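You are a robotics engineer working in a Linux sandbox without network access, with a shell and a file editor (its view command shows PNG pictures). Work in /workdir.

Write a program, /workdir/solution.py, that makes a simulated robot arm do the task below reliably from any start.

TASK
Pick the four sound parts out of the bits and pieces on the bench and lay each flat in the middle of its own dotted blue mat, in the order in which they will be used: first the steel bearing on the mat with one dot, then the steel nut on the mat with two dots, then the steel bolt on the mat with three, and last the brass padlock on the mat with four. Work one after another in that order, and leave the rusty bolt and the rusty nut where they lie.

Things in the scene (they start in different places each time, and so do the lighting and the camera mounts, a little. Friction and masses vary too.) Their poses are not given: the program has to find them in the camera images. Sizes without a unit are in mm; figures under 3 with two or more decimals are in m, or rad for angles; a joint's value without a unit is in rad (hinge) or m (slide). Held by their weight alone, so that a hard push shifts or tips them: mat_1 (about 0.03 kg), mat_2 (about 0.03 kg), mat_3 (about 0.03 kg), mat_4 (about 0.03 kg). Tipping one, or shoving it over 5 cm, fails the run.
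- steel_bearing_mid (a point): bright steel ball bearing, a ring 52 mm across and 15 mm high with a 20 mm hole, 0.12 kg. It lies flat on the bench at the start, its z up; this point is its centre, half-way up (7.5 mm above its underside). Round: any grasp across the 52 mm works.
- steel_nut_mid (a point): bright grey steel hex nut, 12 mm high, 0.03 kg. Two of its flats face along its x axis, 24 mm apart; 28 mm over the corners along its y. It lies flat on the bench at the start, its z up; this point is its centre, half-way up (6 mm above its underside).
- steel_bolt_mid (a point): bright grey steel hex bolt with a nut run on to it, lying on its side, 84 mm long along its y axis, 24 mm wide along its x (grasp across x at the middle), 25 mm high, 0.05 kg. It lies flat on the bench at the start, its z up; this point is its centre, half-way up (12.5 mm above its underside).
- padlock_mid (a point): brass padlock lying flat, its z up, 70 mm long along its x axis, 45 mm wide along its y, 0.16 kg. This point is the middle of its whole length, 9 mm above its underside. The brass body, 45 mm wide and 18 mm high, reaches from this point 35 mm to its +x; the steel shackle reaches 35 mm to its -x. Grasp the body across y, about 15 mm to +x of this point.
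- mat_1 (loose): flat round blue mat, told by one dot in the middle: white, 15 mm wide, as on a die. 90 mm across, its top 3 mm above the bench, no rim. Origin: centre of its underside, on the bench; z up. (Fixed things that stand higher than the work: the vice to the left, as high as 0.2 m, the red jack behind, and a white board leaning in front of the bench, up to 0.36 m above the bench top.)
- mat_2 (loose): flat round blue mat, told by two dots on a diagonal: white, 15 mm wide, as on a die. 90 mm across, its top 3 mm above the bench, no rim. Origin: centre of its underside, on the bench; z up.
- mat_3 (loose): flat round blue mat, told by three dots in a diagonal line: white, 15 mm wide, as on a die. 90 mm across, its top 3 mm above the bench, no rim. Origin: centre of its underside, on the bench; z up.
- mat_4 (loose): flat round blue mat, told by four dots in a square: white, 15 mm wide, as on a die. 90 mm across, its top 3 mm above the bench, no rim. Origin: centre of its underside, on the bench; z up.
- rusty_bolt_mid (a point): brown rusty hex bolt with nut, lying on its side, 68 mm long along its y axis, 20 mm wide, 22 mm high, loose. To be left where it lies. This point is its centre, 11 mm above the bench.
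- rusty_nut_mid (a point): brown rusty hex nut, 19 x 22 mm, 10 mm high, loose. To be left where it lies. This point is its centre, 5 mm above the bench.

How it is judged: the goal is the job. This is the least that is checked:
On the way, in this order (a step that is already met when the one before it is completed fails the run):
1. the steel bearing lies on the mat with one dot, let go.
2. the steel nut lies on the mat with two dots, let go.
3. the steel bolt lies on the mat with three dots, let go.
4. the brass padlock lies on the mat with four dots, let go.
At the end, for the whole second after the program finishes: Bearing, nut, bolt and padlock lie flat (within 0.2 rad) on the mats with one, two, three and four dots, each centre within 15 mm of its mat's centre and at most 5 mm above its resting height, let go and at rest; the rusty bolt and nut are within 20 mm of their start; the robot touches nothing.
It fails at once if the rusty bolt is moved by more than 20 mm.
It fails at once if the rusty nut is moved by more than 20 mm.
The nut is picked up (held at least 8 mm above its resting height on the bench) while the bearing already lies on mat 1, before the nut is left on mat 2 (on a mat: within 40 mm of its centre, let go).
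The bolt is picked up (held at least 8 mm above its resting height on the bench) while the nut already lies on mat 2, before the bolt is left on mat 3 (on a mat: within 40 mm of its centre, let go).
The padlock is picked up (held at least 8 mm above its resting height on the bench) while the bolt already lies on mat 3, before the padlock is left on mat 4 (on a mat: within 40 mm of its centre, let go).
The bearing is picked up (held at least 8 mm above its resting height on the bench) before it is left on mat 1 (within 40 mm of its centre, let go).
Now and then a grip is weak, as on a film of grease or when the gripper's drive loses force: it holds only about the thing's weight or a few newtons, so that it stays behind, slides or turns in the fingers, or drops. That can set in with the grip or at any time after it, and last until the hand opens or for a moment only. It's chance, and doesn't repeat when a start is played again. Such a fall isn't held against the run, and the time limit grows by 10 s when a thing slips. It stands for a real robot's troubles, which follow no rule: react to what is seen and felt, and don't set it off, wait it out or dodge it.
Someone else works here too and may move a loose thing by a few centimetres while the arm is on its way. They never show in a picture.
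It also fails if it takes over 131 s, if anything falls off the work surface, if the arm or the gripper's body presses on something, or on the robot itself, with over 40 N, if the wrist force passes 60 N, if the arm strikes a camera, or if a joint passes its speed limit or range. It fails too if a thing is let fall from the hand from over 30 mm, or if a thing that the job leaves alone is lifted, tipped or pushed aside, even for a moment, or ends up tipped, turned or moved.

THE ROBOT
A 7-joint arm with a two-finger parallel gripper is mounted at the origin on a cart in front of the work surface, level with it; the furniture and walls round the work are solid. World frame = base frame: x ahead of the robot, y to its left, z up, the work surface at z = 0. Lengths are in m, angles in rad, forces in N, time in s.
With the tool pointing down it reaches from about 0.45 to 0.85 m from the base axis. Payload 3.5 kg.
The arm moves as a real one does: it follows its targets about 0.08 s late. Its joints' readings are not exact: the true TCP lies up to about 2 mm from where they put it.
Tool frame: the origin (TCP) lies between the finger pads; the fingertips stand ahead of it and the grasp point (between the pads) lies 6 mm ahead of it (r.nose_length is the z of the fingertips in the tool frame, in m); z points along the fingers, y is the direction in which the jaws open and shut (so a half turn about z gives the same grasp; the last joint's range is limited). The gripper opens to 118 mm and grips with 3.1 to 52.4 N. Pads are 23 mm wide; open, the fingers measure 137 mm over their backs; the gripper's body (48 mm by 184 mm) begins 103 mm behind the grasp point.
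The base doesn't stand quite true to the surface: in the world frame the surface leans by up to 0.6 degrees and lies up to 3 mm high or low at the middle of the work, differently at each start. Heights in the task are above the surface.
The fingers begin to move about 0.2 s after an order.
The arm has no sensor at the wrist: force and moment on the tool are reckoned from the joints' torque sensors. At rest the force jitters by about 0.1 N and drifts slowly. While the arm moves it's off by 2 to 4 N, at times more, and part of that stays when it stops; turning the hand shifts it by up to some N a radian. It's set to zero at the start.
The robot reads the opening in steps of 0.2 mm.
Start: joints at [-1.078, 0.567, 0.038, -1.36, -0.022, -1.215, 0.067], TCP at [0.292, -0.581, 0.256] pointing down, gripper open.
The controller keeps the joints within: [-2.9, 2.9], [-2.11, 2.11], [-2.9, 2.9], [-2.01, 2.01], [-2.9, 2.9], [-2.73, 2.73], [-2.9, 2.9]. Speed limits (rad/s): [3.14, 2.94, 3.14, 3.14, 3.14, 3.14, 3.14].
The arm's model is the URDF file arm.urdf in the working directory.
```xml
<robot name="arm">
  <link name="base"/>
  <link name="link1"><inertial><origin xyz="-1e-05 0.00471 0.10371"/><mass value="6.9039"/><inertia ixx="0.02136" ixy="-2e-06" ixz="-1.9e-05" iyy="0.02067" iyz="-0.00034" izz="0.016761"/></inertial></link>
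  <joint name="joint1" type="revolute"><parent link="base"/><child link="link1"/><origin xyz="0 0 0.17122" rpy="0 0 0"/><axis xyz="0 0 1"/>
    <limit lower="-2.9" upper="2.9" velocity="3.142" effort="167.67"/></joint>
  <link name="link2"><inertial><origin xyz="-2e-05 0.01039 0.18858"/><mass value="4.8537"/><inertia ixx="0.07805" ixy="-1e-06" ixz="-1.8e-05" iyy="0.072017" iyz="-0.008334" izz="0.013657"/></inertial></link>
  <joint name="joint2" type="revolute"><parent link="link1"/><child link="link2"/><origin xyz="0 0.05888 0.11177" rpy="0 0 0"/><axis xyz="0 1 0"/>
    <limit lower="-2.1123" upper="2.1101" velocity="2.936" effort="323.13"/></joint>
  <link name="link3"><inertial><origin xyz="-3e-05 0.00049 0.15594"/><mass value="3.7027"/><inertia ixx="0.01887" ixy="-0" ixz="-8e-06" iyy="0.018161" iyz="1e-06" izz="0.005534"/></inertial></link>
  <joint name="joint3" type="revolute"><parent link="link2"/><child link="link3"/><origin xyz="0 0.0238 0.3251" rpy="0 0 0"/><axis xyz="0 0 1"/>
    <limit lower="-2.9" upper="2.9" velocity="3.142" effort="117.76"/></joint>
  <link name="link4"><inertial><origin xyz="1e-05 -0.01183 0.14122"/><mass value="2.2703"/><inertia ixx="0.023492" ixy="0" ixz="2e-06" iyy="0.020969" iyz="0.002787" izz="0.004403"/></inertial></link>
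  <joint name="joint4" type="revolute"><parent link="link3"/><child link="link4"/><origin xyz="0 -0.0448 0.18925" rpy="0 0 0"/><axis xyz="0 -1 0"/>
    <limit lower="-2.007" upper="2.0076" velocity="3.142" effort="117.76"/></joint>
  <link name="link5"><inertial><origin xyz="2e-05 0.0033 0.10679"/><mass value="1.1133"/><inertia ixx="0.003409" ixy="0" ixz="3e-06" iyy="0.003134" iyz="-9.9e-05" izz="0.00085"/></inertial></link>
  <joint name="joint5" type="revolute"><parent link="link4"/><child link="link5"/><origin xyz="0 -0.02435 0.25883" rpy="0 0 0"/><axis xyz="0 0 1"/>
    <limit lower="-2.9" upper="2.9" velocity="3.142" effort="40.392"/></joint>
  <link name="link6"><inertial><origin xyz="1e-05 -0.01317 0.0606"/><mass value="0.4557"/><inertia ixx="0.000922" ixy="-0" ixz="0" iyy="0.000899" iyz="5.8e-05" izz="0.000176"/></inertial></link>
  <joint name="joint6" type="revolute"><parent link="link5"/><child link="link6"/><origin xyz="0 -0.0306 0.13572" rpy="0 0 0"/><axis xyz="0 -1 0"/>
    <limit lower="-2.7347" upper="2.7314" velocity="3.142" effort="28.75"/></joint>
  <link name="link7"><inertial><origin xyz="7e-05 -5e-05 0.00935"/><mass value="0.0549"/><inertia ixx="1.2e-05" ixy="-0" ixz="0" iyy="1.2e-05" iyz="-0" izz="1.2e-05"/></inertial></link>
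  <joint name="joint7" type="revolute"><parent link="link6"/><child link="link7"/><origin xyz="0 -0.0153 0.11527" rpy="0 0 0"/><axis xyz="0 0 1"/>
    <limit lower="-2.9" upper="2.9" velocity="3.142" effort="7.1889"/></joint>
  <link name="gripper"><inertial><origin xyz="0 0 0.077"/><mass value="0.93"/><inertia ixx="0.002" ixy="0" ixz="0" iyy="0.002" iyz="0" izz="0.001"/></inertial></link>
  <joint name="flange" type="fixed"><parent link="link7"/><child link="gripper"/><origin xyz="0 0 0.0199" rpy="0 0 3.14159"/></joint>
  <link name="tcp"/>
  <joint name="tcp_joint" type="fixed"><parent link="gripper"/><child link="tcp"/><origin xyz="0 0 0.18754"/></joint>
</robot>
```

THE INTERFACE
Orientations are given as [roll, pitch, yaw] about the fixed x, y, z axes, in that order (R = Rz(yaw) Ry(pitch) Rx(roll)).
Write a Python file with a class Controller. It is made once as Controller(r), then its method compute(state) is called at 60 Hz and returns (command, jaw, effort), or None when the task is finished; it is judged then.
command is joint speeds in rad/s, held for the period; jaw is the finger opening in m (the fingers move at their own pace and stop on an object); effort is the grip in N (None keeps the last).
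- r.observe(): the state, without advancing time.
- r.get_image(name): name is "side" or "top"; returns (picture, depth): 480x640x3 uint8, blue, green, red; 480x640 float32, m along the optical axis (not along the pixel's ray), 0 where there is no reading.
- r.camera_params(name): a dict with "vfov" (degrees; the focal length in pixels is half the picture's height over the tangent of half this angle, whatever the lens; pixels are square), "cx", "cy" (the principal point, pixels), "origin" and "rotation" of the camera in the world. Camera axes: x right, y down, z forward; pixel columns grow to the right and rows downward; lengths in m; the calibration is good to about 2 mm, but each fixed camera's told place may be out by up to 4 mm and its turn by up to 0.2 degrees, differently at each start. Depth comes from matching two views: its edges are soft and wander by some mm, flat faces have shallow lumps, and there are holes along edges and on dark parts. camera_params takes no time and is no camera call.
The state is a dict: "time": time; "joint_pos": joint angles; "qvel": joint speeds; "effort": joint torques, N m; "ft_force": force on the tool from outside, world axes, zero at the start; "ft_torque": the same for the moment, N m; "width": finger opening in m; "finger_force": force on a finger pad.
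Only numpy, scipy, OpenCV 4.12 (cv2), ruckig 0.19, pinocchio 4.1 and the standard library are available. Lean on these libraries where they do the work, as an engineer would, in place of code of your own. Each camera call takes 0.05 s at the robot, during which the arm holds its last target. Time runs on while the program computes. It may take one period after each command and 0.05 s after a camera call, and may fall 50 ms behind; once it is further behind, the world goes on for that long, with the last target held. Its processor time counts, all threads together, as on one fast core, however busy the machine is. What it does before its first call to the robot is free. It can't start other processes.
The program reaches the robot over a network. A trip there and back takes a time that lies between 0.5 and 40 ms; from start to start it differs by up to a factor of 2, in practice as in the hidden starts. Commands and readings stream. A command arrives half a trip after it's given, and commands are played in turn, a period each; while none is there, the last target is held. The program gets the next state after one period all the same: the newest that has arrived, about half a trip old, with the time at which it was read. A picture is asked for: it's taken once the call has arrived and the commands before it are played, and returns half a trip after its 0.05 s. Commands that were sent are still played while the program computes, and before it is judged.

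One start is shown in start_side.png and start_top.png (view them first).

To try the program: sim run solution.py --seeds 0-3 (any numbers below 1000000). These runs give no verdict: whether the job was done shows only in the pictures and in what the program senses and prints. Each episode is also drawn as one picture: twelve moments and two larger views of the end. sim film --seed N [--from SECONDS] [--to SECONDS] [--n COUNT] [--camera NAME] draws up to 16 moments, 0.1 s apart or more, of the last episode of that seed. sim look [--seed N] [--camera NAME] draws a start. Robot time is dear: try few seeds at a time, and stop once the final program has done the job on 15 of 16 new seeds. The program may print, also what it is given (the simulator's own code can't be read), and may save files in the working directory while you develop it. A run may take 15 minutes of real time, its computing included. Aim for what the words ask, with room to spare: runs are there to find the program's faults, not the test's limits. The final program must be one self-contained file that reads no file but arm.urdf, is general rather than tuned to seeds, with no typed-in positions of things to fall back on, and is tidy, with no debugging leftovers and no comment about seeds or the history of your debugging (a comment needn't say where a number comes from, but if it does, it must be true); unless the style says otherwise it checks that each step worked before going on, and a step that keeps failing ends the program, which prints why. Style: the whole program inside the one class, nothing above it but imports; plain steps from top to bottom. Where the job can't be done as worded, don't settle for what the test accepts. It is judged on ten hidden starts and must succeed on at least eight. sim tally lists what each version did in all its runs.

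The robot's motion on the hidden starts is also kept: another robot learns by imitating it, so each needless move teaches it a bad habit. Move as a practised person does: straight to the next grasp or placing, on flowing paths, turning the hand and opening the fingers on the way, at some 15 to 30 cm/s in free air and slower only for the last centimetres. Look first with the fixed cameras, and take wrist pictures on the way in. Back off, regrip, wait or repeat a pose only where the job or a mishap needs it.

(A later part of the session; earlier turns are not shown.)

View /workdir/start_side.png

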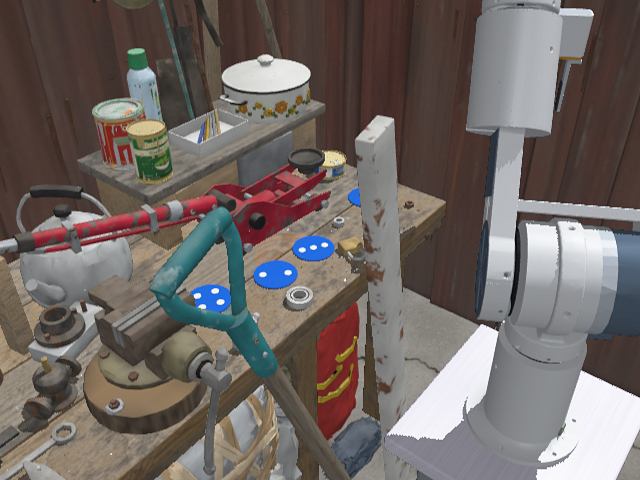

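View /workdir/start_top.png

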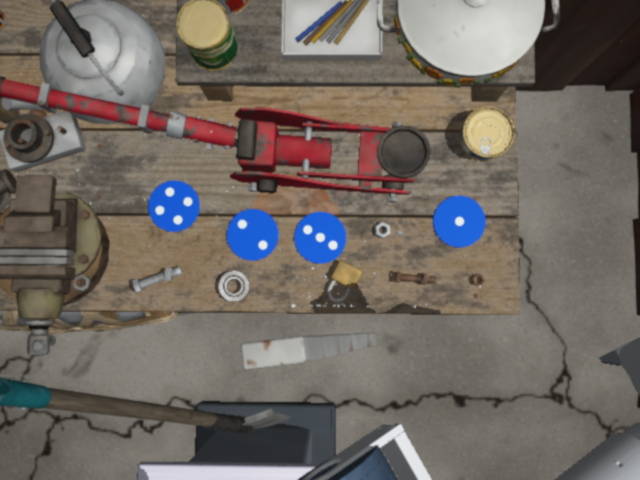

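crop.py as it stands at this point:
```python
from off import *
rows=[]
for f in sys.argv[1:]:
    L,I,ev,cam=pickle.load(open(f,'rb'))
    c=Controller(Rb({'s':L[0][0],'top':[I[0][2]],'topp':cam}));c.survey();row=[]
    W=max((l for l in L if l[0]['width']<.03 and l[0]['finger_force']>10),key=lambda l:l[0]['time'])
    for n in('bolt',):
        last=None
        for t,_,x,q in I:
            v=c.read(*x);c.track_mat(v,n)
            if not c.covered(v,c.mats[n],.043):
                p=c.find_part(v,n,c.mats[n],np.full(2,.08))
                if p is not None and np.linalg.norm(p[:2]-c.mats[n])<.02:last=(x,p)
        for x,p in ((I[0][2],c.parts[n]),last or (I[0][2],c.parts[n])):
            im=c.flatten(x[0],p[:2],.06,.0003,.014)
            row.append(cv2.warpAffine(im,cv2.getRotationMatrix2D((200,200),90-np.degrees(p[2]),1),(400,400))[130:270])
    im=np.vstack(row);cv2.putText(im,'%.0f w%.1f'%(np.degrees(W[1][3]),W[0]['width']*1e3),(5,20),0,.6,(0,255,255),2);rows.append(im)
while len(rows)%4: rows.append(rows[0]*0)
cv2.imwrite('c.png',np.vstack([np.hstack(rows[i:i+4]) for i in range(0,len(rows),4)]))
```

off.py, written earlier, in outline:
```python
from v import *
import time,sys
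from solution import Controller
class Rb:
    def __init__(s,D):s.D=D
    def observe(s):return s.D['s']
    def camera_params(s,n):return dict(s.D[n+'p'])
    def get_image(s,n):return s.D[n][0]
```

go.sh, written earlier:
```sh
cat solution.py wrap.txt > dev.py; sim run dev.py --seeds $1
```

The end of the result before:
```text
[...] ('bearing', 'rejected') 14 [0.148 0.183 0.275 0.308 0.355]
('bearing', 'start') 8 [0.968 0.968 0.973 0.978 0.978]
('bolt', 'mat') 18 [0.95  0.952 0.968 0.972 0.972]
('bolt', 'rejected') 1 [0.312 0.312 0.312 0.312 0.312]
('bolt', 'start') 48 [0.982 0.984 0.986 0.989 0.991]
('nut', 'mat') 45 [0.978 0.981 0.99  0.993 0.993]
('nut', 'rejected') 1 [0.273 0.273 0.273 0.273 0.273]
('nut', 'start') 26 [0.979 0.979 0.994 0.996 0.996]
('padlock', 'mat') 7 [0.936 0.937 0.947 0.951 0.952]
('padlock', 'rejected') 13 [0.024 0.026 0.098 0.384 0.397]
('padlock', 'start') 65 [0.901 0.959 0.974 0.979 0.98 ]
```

```bash
cd /workdir; mkdir -p L0; mv L/* L0; sh go.sh 2-3 | grep -v -e "is laid" -e drawn;  sh go.sh 8-13 | grep -v -e "is laid" -e drawn; python3 crop.py L0/469584742.pk L0/[235]*.pk L/*.pk
```

View /workdir/c.png

```text
seed 2: ran (33.42 s, 0.42 s of it while the program computed)
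  peaks (forces smoothed over 0.04 s; joint_speed as a share of its limit): {'wrist_N': 13.56, 'joint_speed': 0.51}; upsets: ['steel_bearing was moved 19 mm at 1.7 s']
  printed:
      4.5 s  the jaws missed the bearing (opening 48 mm)
     12.6 s  the bearing is seen 4.0 mm from its mat's centre
     21.3 s  the nut is seen 2.9 mm from its mat's centre
     25.9 s  the bolt is seen 6.7 mm from its mat's centre
     25.9 s     [dbg] bolt [0.588 0.1   3.516] -> [0.593 0.104 3.561] hand [0.486 0.119 0.049]
     32.0 s  the padlock is seen 1.5 mm from its mat's centre
     32.0 s  all four parts are seen in the middle of their mats
    L/390978135.pk bias [0.9 1.7] plane [0.0051 0.009  0.0002] 3.9 t 10.2 w80 | 6.4 a 0.0 w80 | 8.7 a 0.0 w80 | 11.3 a 0.0 w51 | 14.1 a 0.0 w52 | 17.8 a 0.0 w24 | 21.3 a 0.0 w46 | 24.7 a 0.0 w23 | 27.4 a 0.0 w72 | 30.3 a 0.0 w45 | 32.0 a 0.0 w63
seed 3: ran (38.61 s, 1.37 s of it while the program computed)
  peaks (forces smoothed over 0.04 s; joint_speed as a share of its limit): {'wrist_N': 21.44, 'joint_speed': 0.5}; upsets: ['steel_bearing was moved 25 mm at 2.6 s']
  printed:
      5.8 s  the jaws missed the bearing (opening 30 mm)
     16.6 s  the bearing is seen 1.9 mm from its mat's centre
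     27.9 s  the nut is seen 1.1 mm from its mat's centre
     30.8 s  the bolt is seen 3.3 mm from its mat's centre
     37.1 s  the padlock is seen 2.3 mm from its mat's centre
     37.1 s  all four parts are seen in the middle of their mats
    L/335074357.pk bias [ 1.5 -3.2] plane [ 0.0119 -0.0002 -0.0011] 5.3 t 8.9 w80 | 9.0 a 0.0 w80 | 11.9 a 0.0 w80 | 14.9 a 0.0 w51 | 18.2 a 0.0 w52 | 21.1 a 0.0 w23 | 25.3 a 0.0 w46 | 28.9 a 0.0 w23 | 32.4 a 0.0 w72 | 35.5 a 0.0 w45 | 37.1 a 0.0 w63
2 run
seed 8: ran (37.63 s, 1.38 s of it while the program computed)
  peaks (forces smoothed over 0.04 s; joint_speed as a share of its limit): {'wrist_N': 19.54, 'joint_speed': 0.51}; upsets: ['steel_bearing was moved 16 mm at 3.1 s']
  printed:
      3.9 s  the bearing is not where it was
     16.1 s  the bearing is seen 0.4 mm from its mat's centre
     24.2 s  the nut is seen 0.7 mm from its mat's centre
     29.9 s  the bolt is seen 3.3 mm from its mat's centre
     36.1 s  the padlock is seen 0.7 mm from its mat's centre
     36.1 s  all four parts are seen in the middle of their mats
    L/342817575.pk bias [ 0.8 -0.4] plane [-0.0006 -0.0018 -0.0002] 3.9 c 41.4 w80 | 6.4 a 0.0 w80 | 9.7 t 9.8 w80 | 13.9 a 0.0 w51 | 17.6 a 0.0 w52 | 20.4 a 0.0 w24 | 24.2 a 0.0 w46 | 28.0 a 0.0 w23 | 31.5 a 0.0 w72 | 34.4 a 0.0 w45 | 36.1 a 0.0 w63
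seed 9: ran (46.38 s, 1.08 s of it while the program computed)
  peaks (forces smoothed over 0.04 s; joint_speed as a share of its limit): {'wrist_N': 15.04, 'joint_speed': 0.5}; upsets: ['steel_bearing was moved 22 mm at 1.2 s']
  printed:
      1.6 s  the bearing is not where it was
     11.4 s  the bearing is seen 6.9 mm from its mat's centre
     11.4 s     [dbg] bearing [ 0.569 -0.385  0.   ] -> [ 0.576 -0.387  0.   ] hand [0.502 0.073 0.046]
     19.8 s  the nut is not where it was
     27.2 s  the nut is not where it was
     38.4 s  the bolt is seen 2.3 mm from its mat's centre
     44.9 s  the padlock is seen 0.9 mm from its mat's centre
     44.9 s  all four parts are seen in the middle of their mats
    L/967876814.pk bias [6.  1.6] plane [-0.0045 -0.0042 -0.0022] 1.6 c 77.5 w80 | 3.0 a 0.0 w80 | 6.0 t 7.8 w80 | 8.8 a 0.0 w51 | 12.9 a 0.0 w52 | 15.8 a 0.0 w24 | 19.8 a 0.0 w46 | 21.8 a 0.0 w46 | 22.8 a 0.0 w46 | 24.0 a 0.0 w46 | 27.2 a 0.0 w46 | 29.3 a 0.0 w46 | 30.3 a 0.0 w46 | 31.4 a 0.0 w46 | 34.6 a 0.0 w46 | 37.1 a 0.0 w23 | 40.0 a 0.0 w72 | 42.7 a 0.0 w45 | 44.9 a 0.0 w63
seed 10: ran (30.53 s, 0.65 s of it while the program computed)
  peaks (forces smoothed over 0.04 s; joint_speed as a share of its limit): {'wrist_N': 19.32, 'joint_speed': 0.51}
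  printed:
      8.5 s  the bearing is seen 2.6 mm from its mat's centre
     21.8 s  the bolt is seen 2.2 mm from its mat's centre
     24.4 s  the nut is seen 2.1 mm from its mat's centre
     29.2 s  the padlock is seen 2.2 mm from its mat's centre
     29.2 s  all four parts are seen in the middle of their mats
    L/675906959.pk bias [2.5 1.3] plane [-0.0013  0.005   0.002 ] 3.8 t 12.0 w80 | 6.7 a 0.0 w51 | 10.3 a 0.0 w52 | 13.5 a 0.0 w24 | 17.3 a 0.0 w46 | 20.0 a 0.0 w23 | 24.4 a 0.0 w72 | 27.0 a 0.0 w45 | 29.2 a 0.0 w63
seed 11: ran (33.68 s, 1.04 s of it while the program computed)
  peaks (forces smoothed over 0.04 s; joint_speed as a share of its limit): {'wrist_N': 16.16, 'joint_speed': 0.5}
  printed:
     11.9 s  the bearing is seen 1.6 mm from its mat's centre
     18.7 s  the nut is seen 2.4 mm from its mat's centre
     27.9 s  the bolt is seen 4.6 mm from its mat's centre
     27.9 s     [dbg] bolt [ 0.535 -0.038  5.248] -> [ 0.532 -0.034  5.202] hand [ 0.564 -0.239  0.002]
     32.2 s  the padlock is seen 3.4 mm from its mat's centre
     32.2 s  all four parts are seen in the middle of their mats
    L/640857713.pk bias [-3.3 -0.3] plane [ 0.0048 -0.0041 -0.0034] 5.3 t 6.6 w80 | 9.2 a 0.0 w51 | 13.4 a 0.0 w52 | 16.2 a 0.0 w24 | 20.8 a 0.0 w46 | 24.5 a 0.0 w23 | 27.9 a 0.0 w72 | 30.5 a 0.0 w45 | 32.2 a 0.0 w63
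seed 12: ran (34.24 s, 0.79 s of it while the program computed)
  peaks (forces smoothed over 0.04 s; joint_speed as a share of its limit): {'wrist_N': 20.24, 'joint_speed': 0.5}
  printed:
     12.2 s  the bearing is seen 1.5 mm from its mat's centre
     12.8 s  the grip on the nut gave way at once: gripping again
     21.9 s  the nut is seen 2.7 mm from its mat's centre
     24.8 s  the bolt is seen 1.6 mm from its mat's centre
     32.9 s  the padlock is seen 1.6 mm from its mat's centre
     32.9 s  all four parts are seen in the middle of their mats
    L/941126193.pk bias [2.8 3. ] plane [ 0.0084 -0.0046  0.0009] 5.2 t 10.9 w80 | 9.5 a 0.0 w51 | 12.1 a 0.0 w52 | 12.8 c 0.9 w24 | 13.9 a 0.0 w52 | 17.2 a 0.0 w24 | 20.6 a 0.0 w46 | 23.1 a 0.0 w23 | 26.5 a 0.0 w72 | 30.7 a 0.0 w45 | 32.9 a 0.0 w63
seed 13: ran (33.26 s, 0.57 s of it while the program computed)
  peaks (forces smoothed over 0.04 s; joint_speed as a share of its limit): {'wrist_N': 17.3, 'joint_speed': 0.5}; upsets: ['steel_bearing was moved 32 mm at 1.1 s']
  printed:
      2.6 s  a finger met something 12 mm above the bearing's grasp
     12.2 s  the bearing is seen 3.7 mm from its mat's centre
     17.9 s  the nut is seen 2.0 mm from its mat's centre
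     25.6 s  the bolt is seen 2.3 mm from its mat's centre
     31.9 s  the padlock is seen 1.2 mm from its mat's centre
     31.9 s  all four parts are seen in the middle of their mats
    L/615319974.pk bias [4.5 0.3] plane [-0.0018  0.0021 -0.0002] 2.6 t 24.6 w80 | 4.1 a 0.0 w80 | 6.8 t 9.8 w80 | 9.7 a 0.0 w51 | 13.6 a 0.0 w52 | 16.5 a 0.0 w24 | 20.2 a 0.0 w46 | 24.4 a 0.0 w23 | 27.3 a 0.0 w72 | 30.1 a 0.0 w45 | 31.9 a 0.0 w63
6 run
Traceback (most recent call last):
  File "/workdir/crop.py", line 11, in <module>
    if not c.covered(v,c.mats[n],.043):
           ^^^^^^^^^
AttributeError: 'Controller' object has no attribute 'covered'
```

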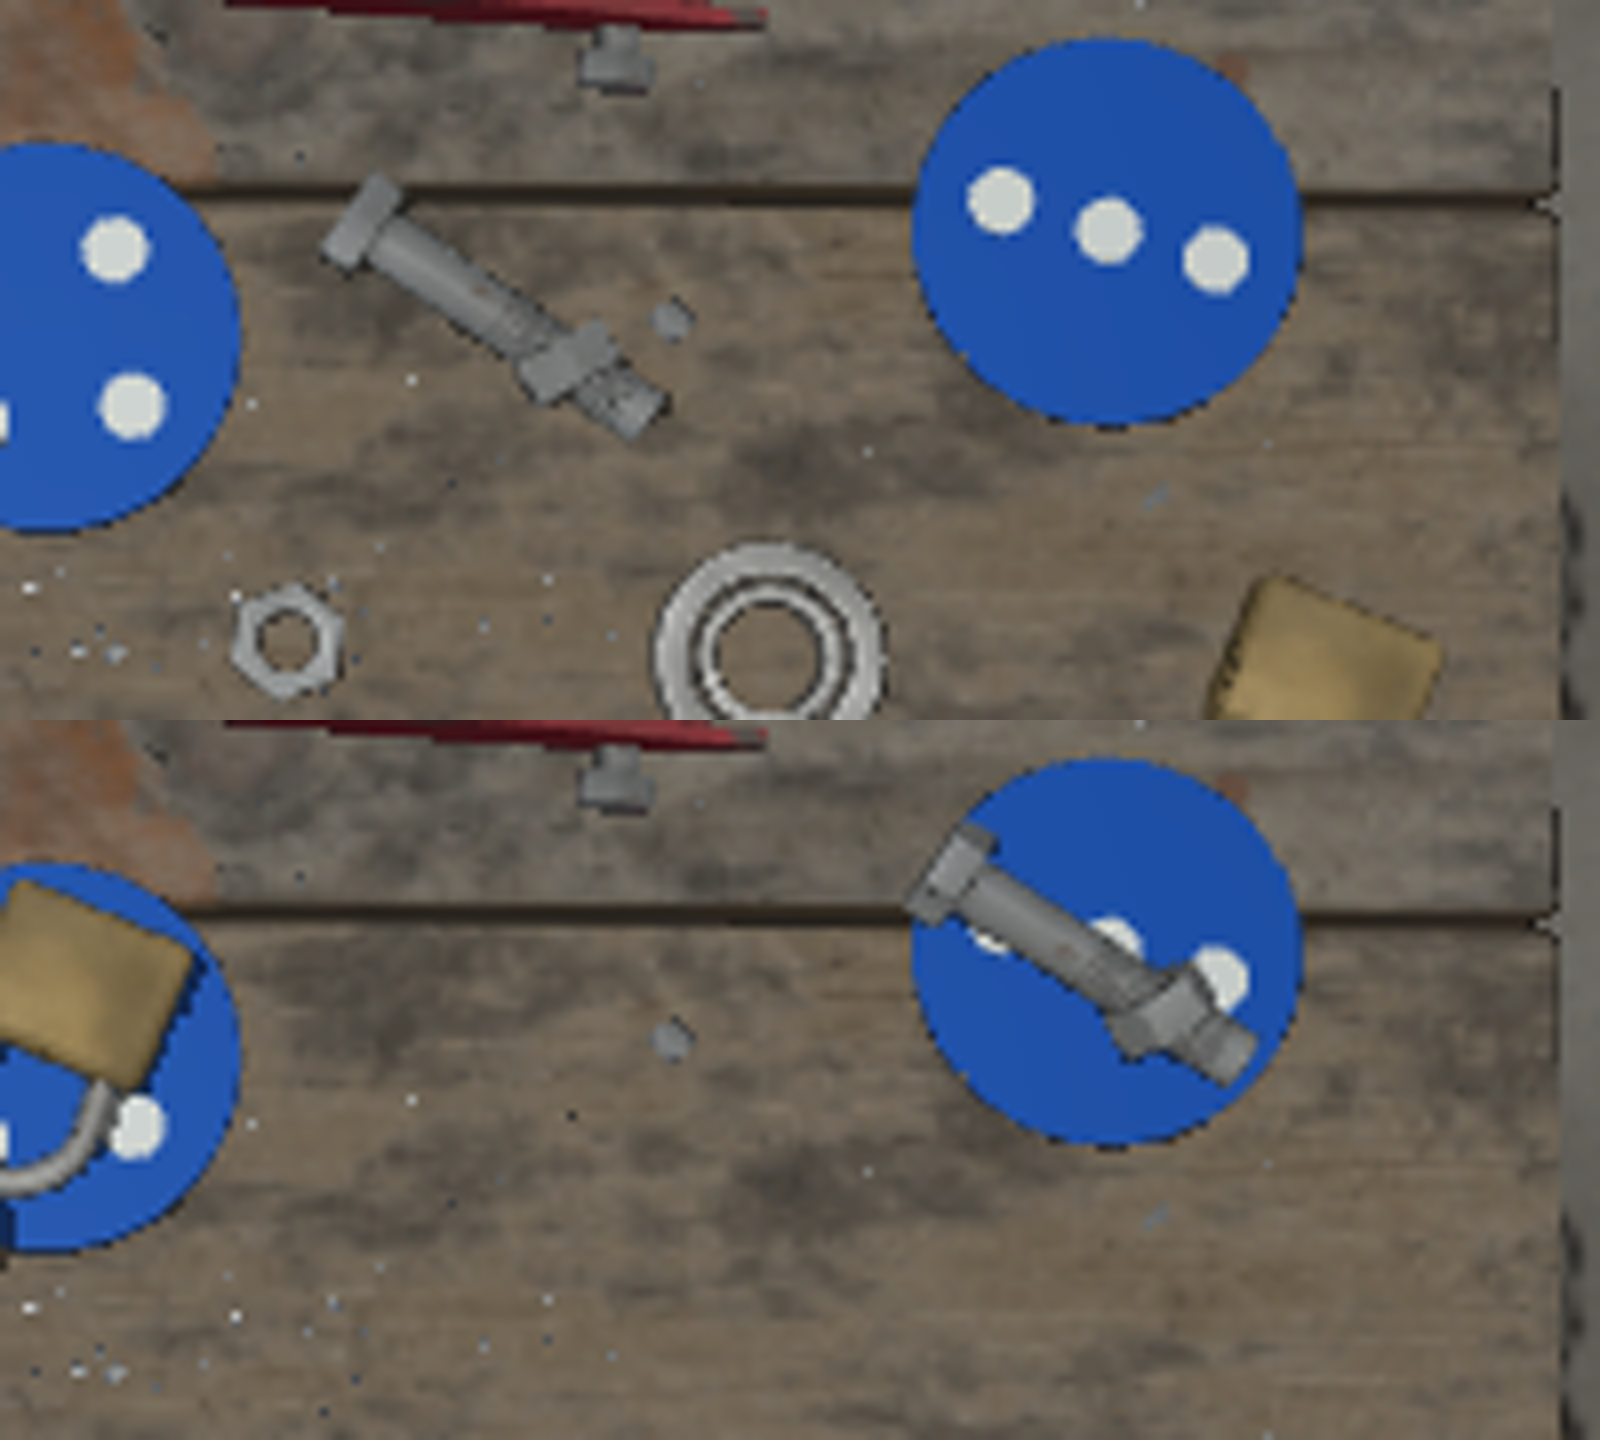

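```bash
cd /workdir; cat > fr.py <<'E'
from off import *
rows=[]
for a in sys.argv[1:]:
    f,T,n,w,Tm=(a.split(',')+[0])[:5]
    L,I,ev,cam=pickle.load(open(f'L/{f}.pk','rb'))
    c=Controller(Rb({'s':L[0][0],'top':[I[0][2]],'topp':cam}));c.survey()
    t,_,x,q=min(I[1:],key=lambda i:abs(i[0]-float(T)));v=c.read(*x);p=c.parts[n] if w=='s' else np.r_[c.mats[n],0]
    if Tm:
        st=min(L,key=lambda l:abs(l[0]['time']-float(Tm)))[0];h=c.pose_of(st['joint_pos']);print('trigger at xy %.3f 3d %.3f'%(np.linalg.norm(h[:2]-p[:2]),np.linalg.norm(h[:3]+[0,0,.01]-[*p[:2],0])))
    c.dbg=0;print(f,t,c.pose_of(q)[:3],p,c.find_part(v,n,p[:2],np.full(2,.09)),c.dbg,c.vacated(v,n,p))
    F=lambda im:c.flatten(im,p[:2],.1,.0006,.012)[::-1,::-1]
    im=F(x[0]).copy();cv2.circle(im,(167,167),int(c.PARTS[n].radius/.0006),(0,0,255))
    rows.append(np.vstack([im,(np.dstack([F(v.metal[n]),F(v.metal[n]),1-F(v.free)]).clip(0,1)*255).astype('u1')]))
cv2.imwrite('c.png',np.hstack(rows))
E
python3 fr.py 390978135,1.9,bearing,s,1.7 335074357,3.9,bearing,s,2.6 342817575,3.8,bearing,s,3.1 967876814,1.5,bearing,s,1.2 615319974,1.5,bearing,s,1.1 967876814,19.7,nut,m
```

View /workdir/c.png

```text
trigger at xy 0.166 3d 0.216
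390978135 1.975 [ 0.502 -0.302  0.078] [ 0.544 -0.245  0.   ] None 0 False
trigger at xy 0.265 3d 0.296
335074357 3.5333 [0.455 0.11  0.048] [0.452 0.118 0.   ] None 0 False
trigger at xy 0.173 3d 0.204
342817575 3.8583 [0.456 0.13  0.032] [0.456 0.13  0.   ] None 0 True
trigger at xy 0.131 3d 0.213
967876814 1.5917 [ 0.439 -0.432  0.071] [ 0.458 -0.414  0.   ] None 0 True
trigger at xy 0.218 3d 0.288
615319974 1.7583 [ 0.443 -0.342  0.071] [ 0.464 -0.309  0.   ] None 0 False
967876814 19.7667 [ 0.455 -0.183  0.011] [ 0.552 -0.029  0.   ] None 0 True
```

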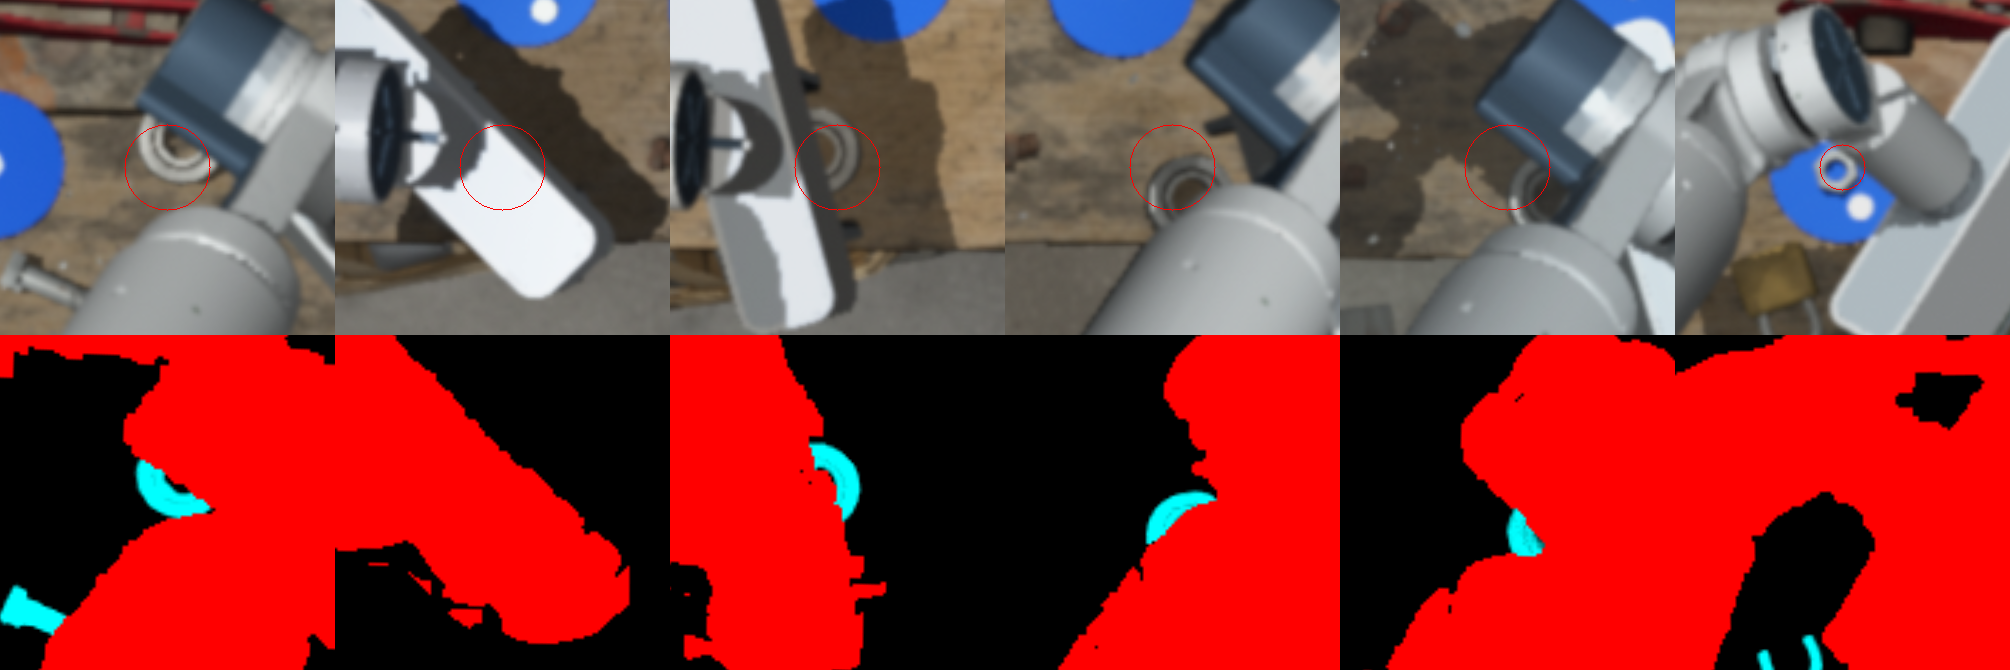

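```bash
cd /workdir; python3 - <<'E'
from off import *
L,I,ev,cam=pickle.load(open('L/967876814.pk','rb'))
c=Controller(Rb({'s':L[0][0],'top':[I[0][2]],'topp':cam}));c.survey()
t,_,x,q=min(I[1:],key=lambda i:abs(i[0]-19.7))
u=c.lens@cam['matrix'].T@(np.r_[c.mats['nut'],.01]-cam['origin']);u=(u[:2]/u[2]).astype(int)
sl=np.s_[u[1]-8:u[1]+12,u[0]-12:u[0]+10]
print(((c.chroma(x[0])[...,0]-c.wood[0])[sl]*100).astype(int))
h=cam['origin'][2]-c.depth_offset+c.rays[...,2]*x[1];print(np.where(x[1]>0,h*1e3,-1)[sl][::2,::2].astype(int))
E
```

```text
[[-11 -12 -14 -22 -33 -39 -39 -39 -34 -25 -19 -14 -11 -11 -11 -11 -11 -11 -11 -11 -11 -11]
 [-14 -18 -25 -36 -47 -52 -50 -43 -33 -24 -24 -17 -12 -11 -11 -11 -11 -11 -11 -11 -11 -11]
 [-31 -37 -43 -49 -53 -53 -46 -33 -22 -19 -20 -16 -12 -11 -11 -11 -11 -11 -11 -11 -11 -11]
 [-49 -52 -53 -54 -53 -46 -32 -20 -14 -12 -12 -11 -11 -11 -11 -11 -11 -11 -11 -11 -11 -11]
 [-54 -55 -55 -53 -46 -33 -20 -13 -11 -11 -11 -11 -11 -11 -11 -11 -11 -11 -11 -11 -11 -11]
 [-55 -55 -53 -46 -33 -21 -13 -11 -11 -11 -12 -12 -12 -11 -11 -11 -11 -11 -12 -12 -11 -11]
 [-55 -54 -47 -34 -21 -13 -11 -12 -15 -22 -29 -27 -19 -13 -11 -11 -11 -12 -13 -12 -11 -11]
 [-55 -53 -41 -24 -14 -11 -11 -16 -34 -52 -56 -54 -44 -24 -13 -11 -11 -14 -20 -16 -12 -11]
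 [-55 -52 -39 -20 -12 -11 -12 -27 -54 -59 -56 -56 -55 -39 -18 -12 -11 -17 -30 -28 -16 -12]
 [-55 -53 -43 -24 -13 -11 -15 -38 -57 -57 -56 -55 -54 -45 -23 -12 -11 -16 -33 -41 -29 -17]
 [-55 -54 -47 -29 -14 -11 -16 -38 -54 -56 -55 -55 -53 -42 -23 -13 -11 -14 -32 -49 -44 -32]
 [-55 -55 -51 -35 -17 -11 -15 -31 -49 -54 -54 -53 -47 -32 -17 -11 -11 -14 -32 -51 -52 -46]
 [-55 -55 -53 -41 -21 -12 -13 -21 -34 -43 -45 -42 -32 -20 -12 -11 -11 -16 -38 -54 -54 -52]
 [-55 -55 -54 -45 -26 -13 -11 -14 -19 -23 -24 -23 -18 -13 -11 -11 -14 -31 -51 -55 -55 -54]
 [-56 -55 -55 -49 -32 -15 -11 -11 -12 -13 -12 -12 -12 -11 -11 -13 -28 -50 -55 -55 -54 -55]
 [-55 -55 -55 -53 -42 -23 -14 -12 -11 -11 -11 -10 -10 -11 -13 -27 -49 -56 -55 -55 -55 -55]
 [-56 -55 -55 -55 -53 -44 -32 -22 -17 -14 -13 -12 -11 -14 -27 -49 -55 -53 -51 -51 -53 -54]
 [-56 -55 -56 -56 -55 -56 -56 -52 -43 -35 -30 -24 -22 -32 -49 -53 -47 -40 -36 -36 -41 -48]
 [-56 -56 -55 -55 -55 -56 -57 -58 -58 -57 -56 -54 -51 -55 -53 -42 -30 -22 -18 -19 -22 -30]
 [-55 -55 -56 -55 -55 -55 -55 -56 -56 -56 -56 -56 -58 -56 -45 -28 -16 -12 -11 -11 -12 -16]]
[[ -1  -1  -1  -1  -1  -1  -1 236 259 272 275]
 [ -1  -1  -1  -1  -1  -1  -1  -1 226 251 263]
 [ -1  -1  -1  -1  -1  -1  -1  -1  -1  -1 240]
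 [ -1  -1  19  15  17  -1  -1  -1  -1  -1  -1]
 [ 24   9  11   9  15  11  -1  -1  -1  -1  -1]
 [ 13   8   6   9  11   7  16  22  38  -1  -1]
 [  8   8   2   6   7  18   8  15  23  40  -1]
 [  6   5   2   6   9  12  13  10  14  -1  -1]
 [  2   6   7   7   9   6   8   8  13  11  -1]
 [  6   9   5   6  13   8  -1  10   7   5  13]]
```

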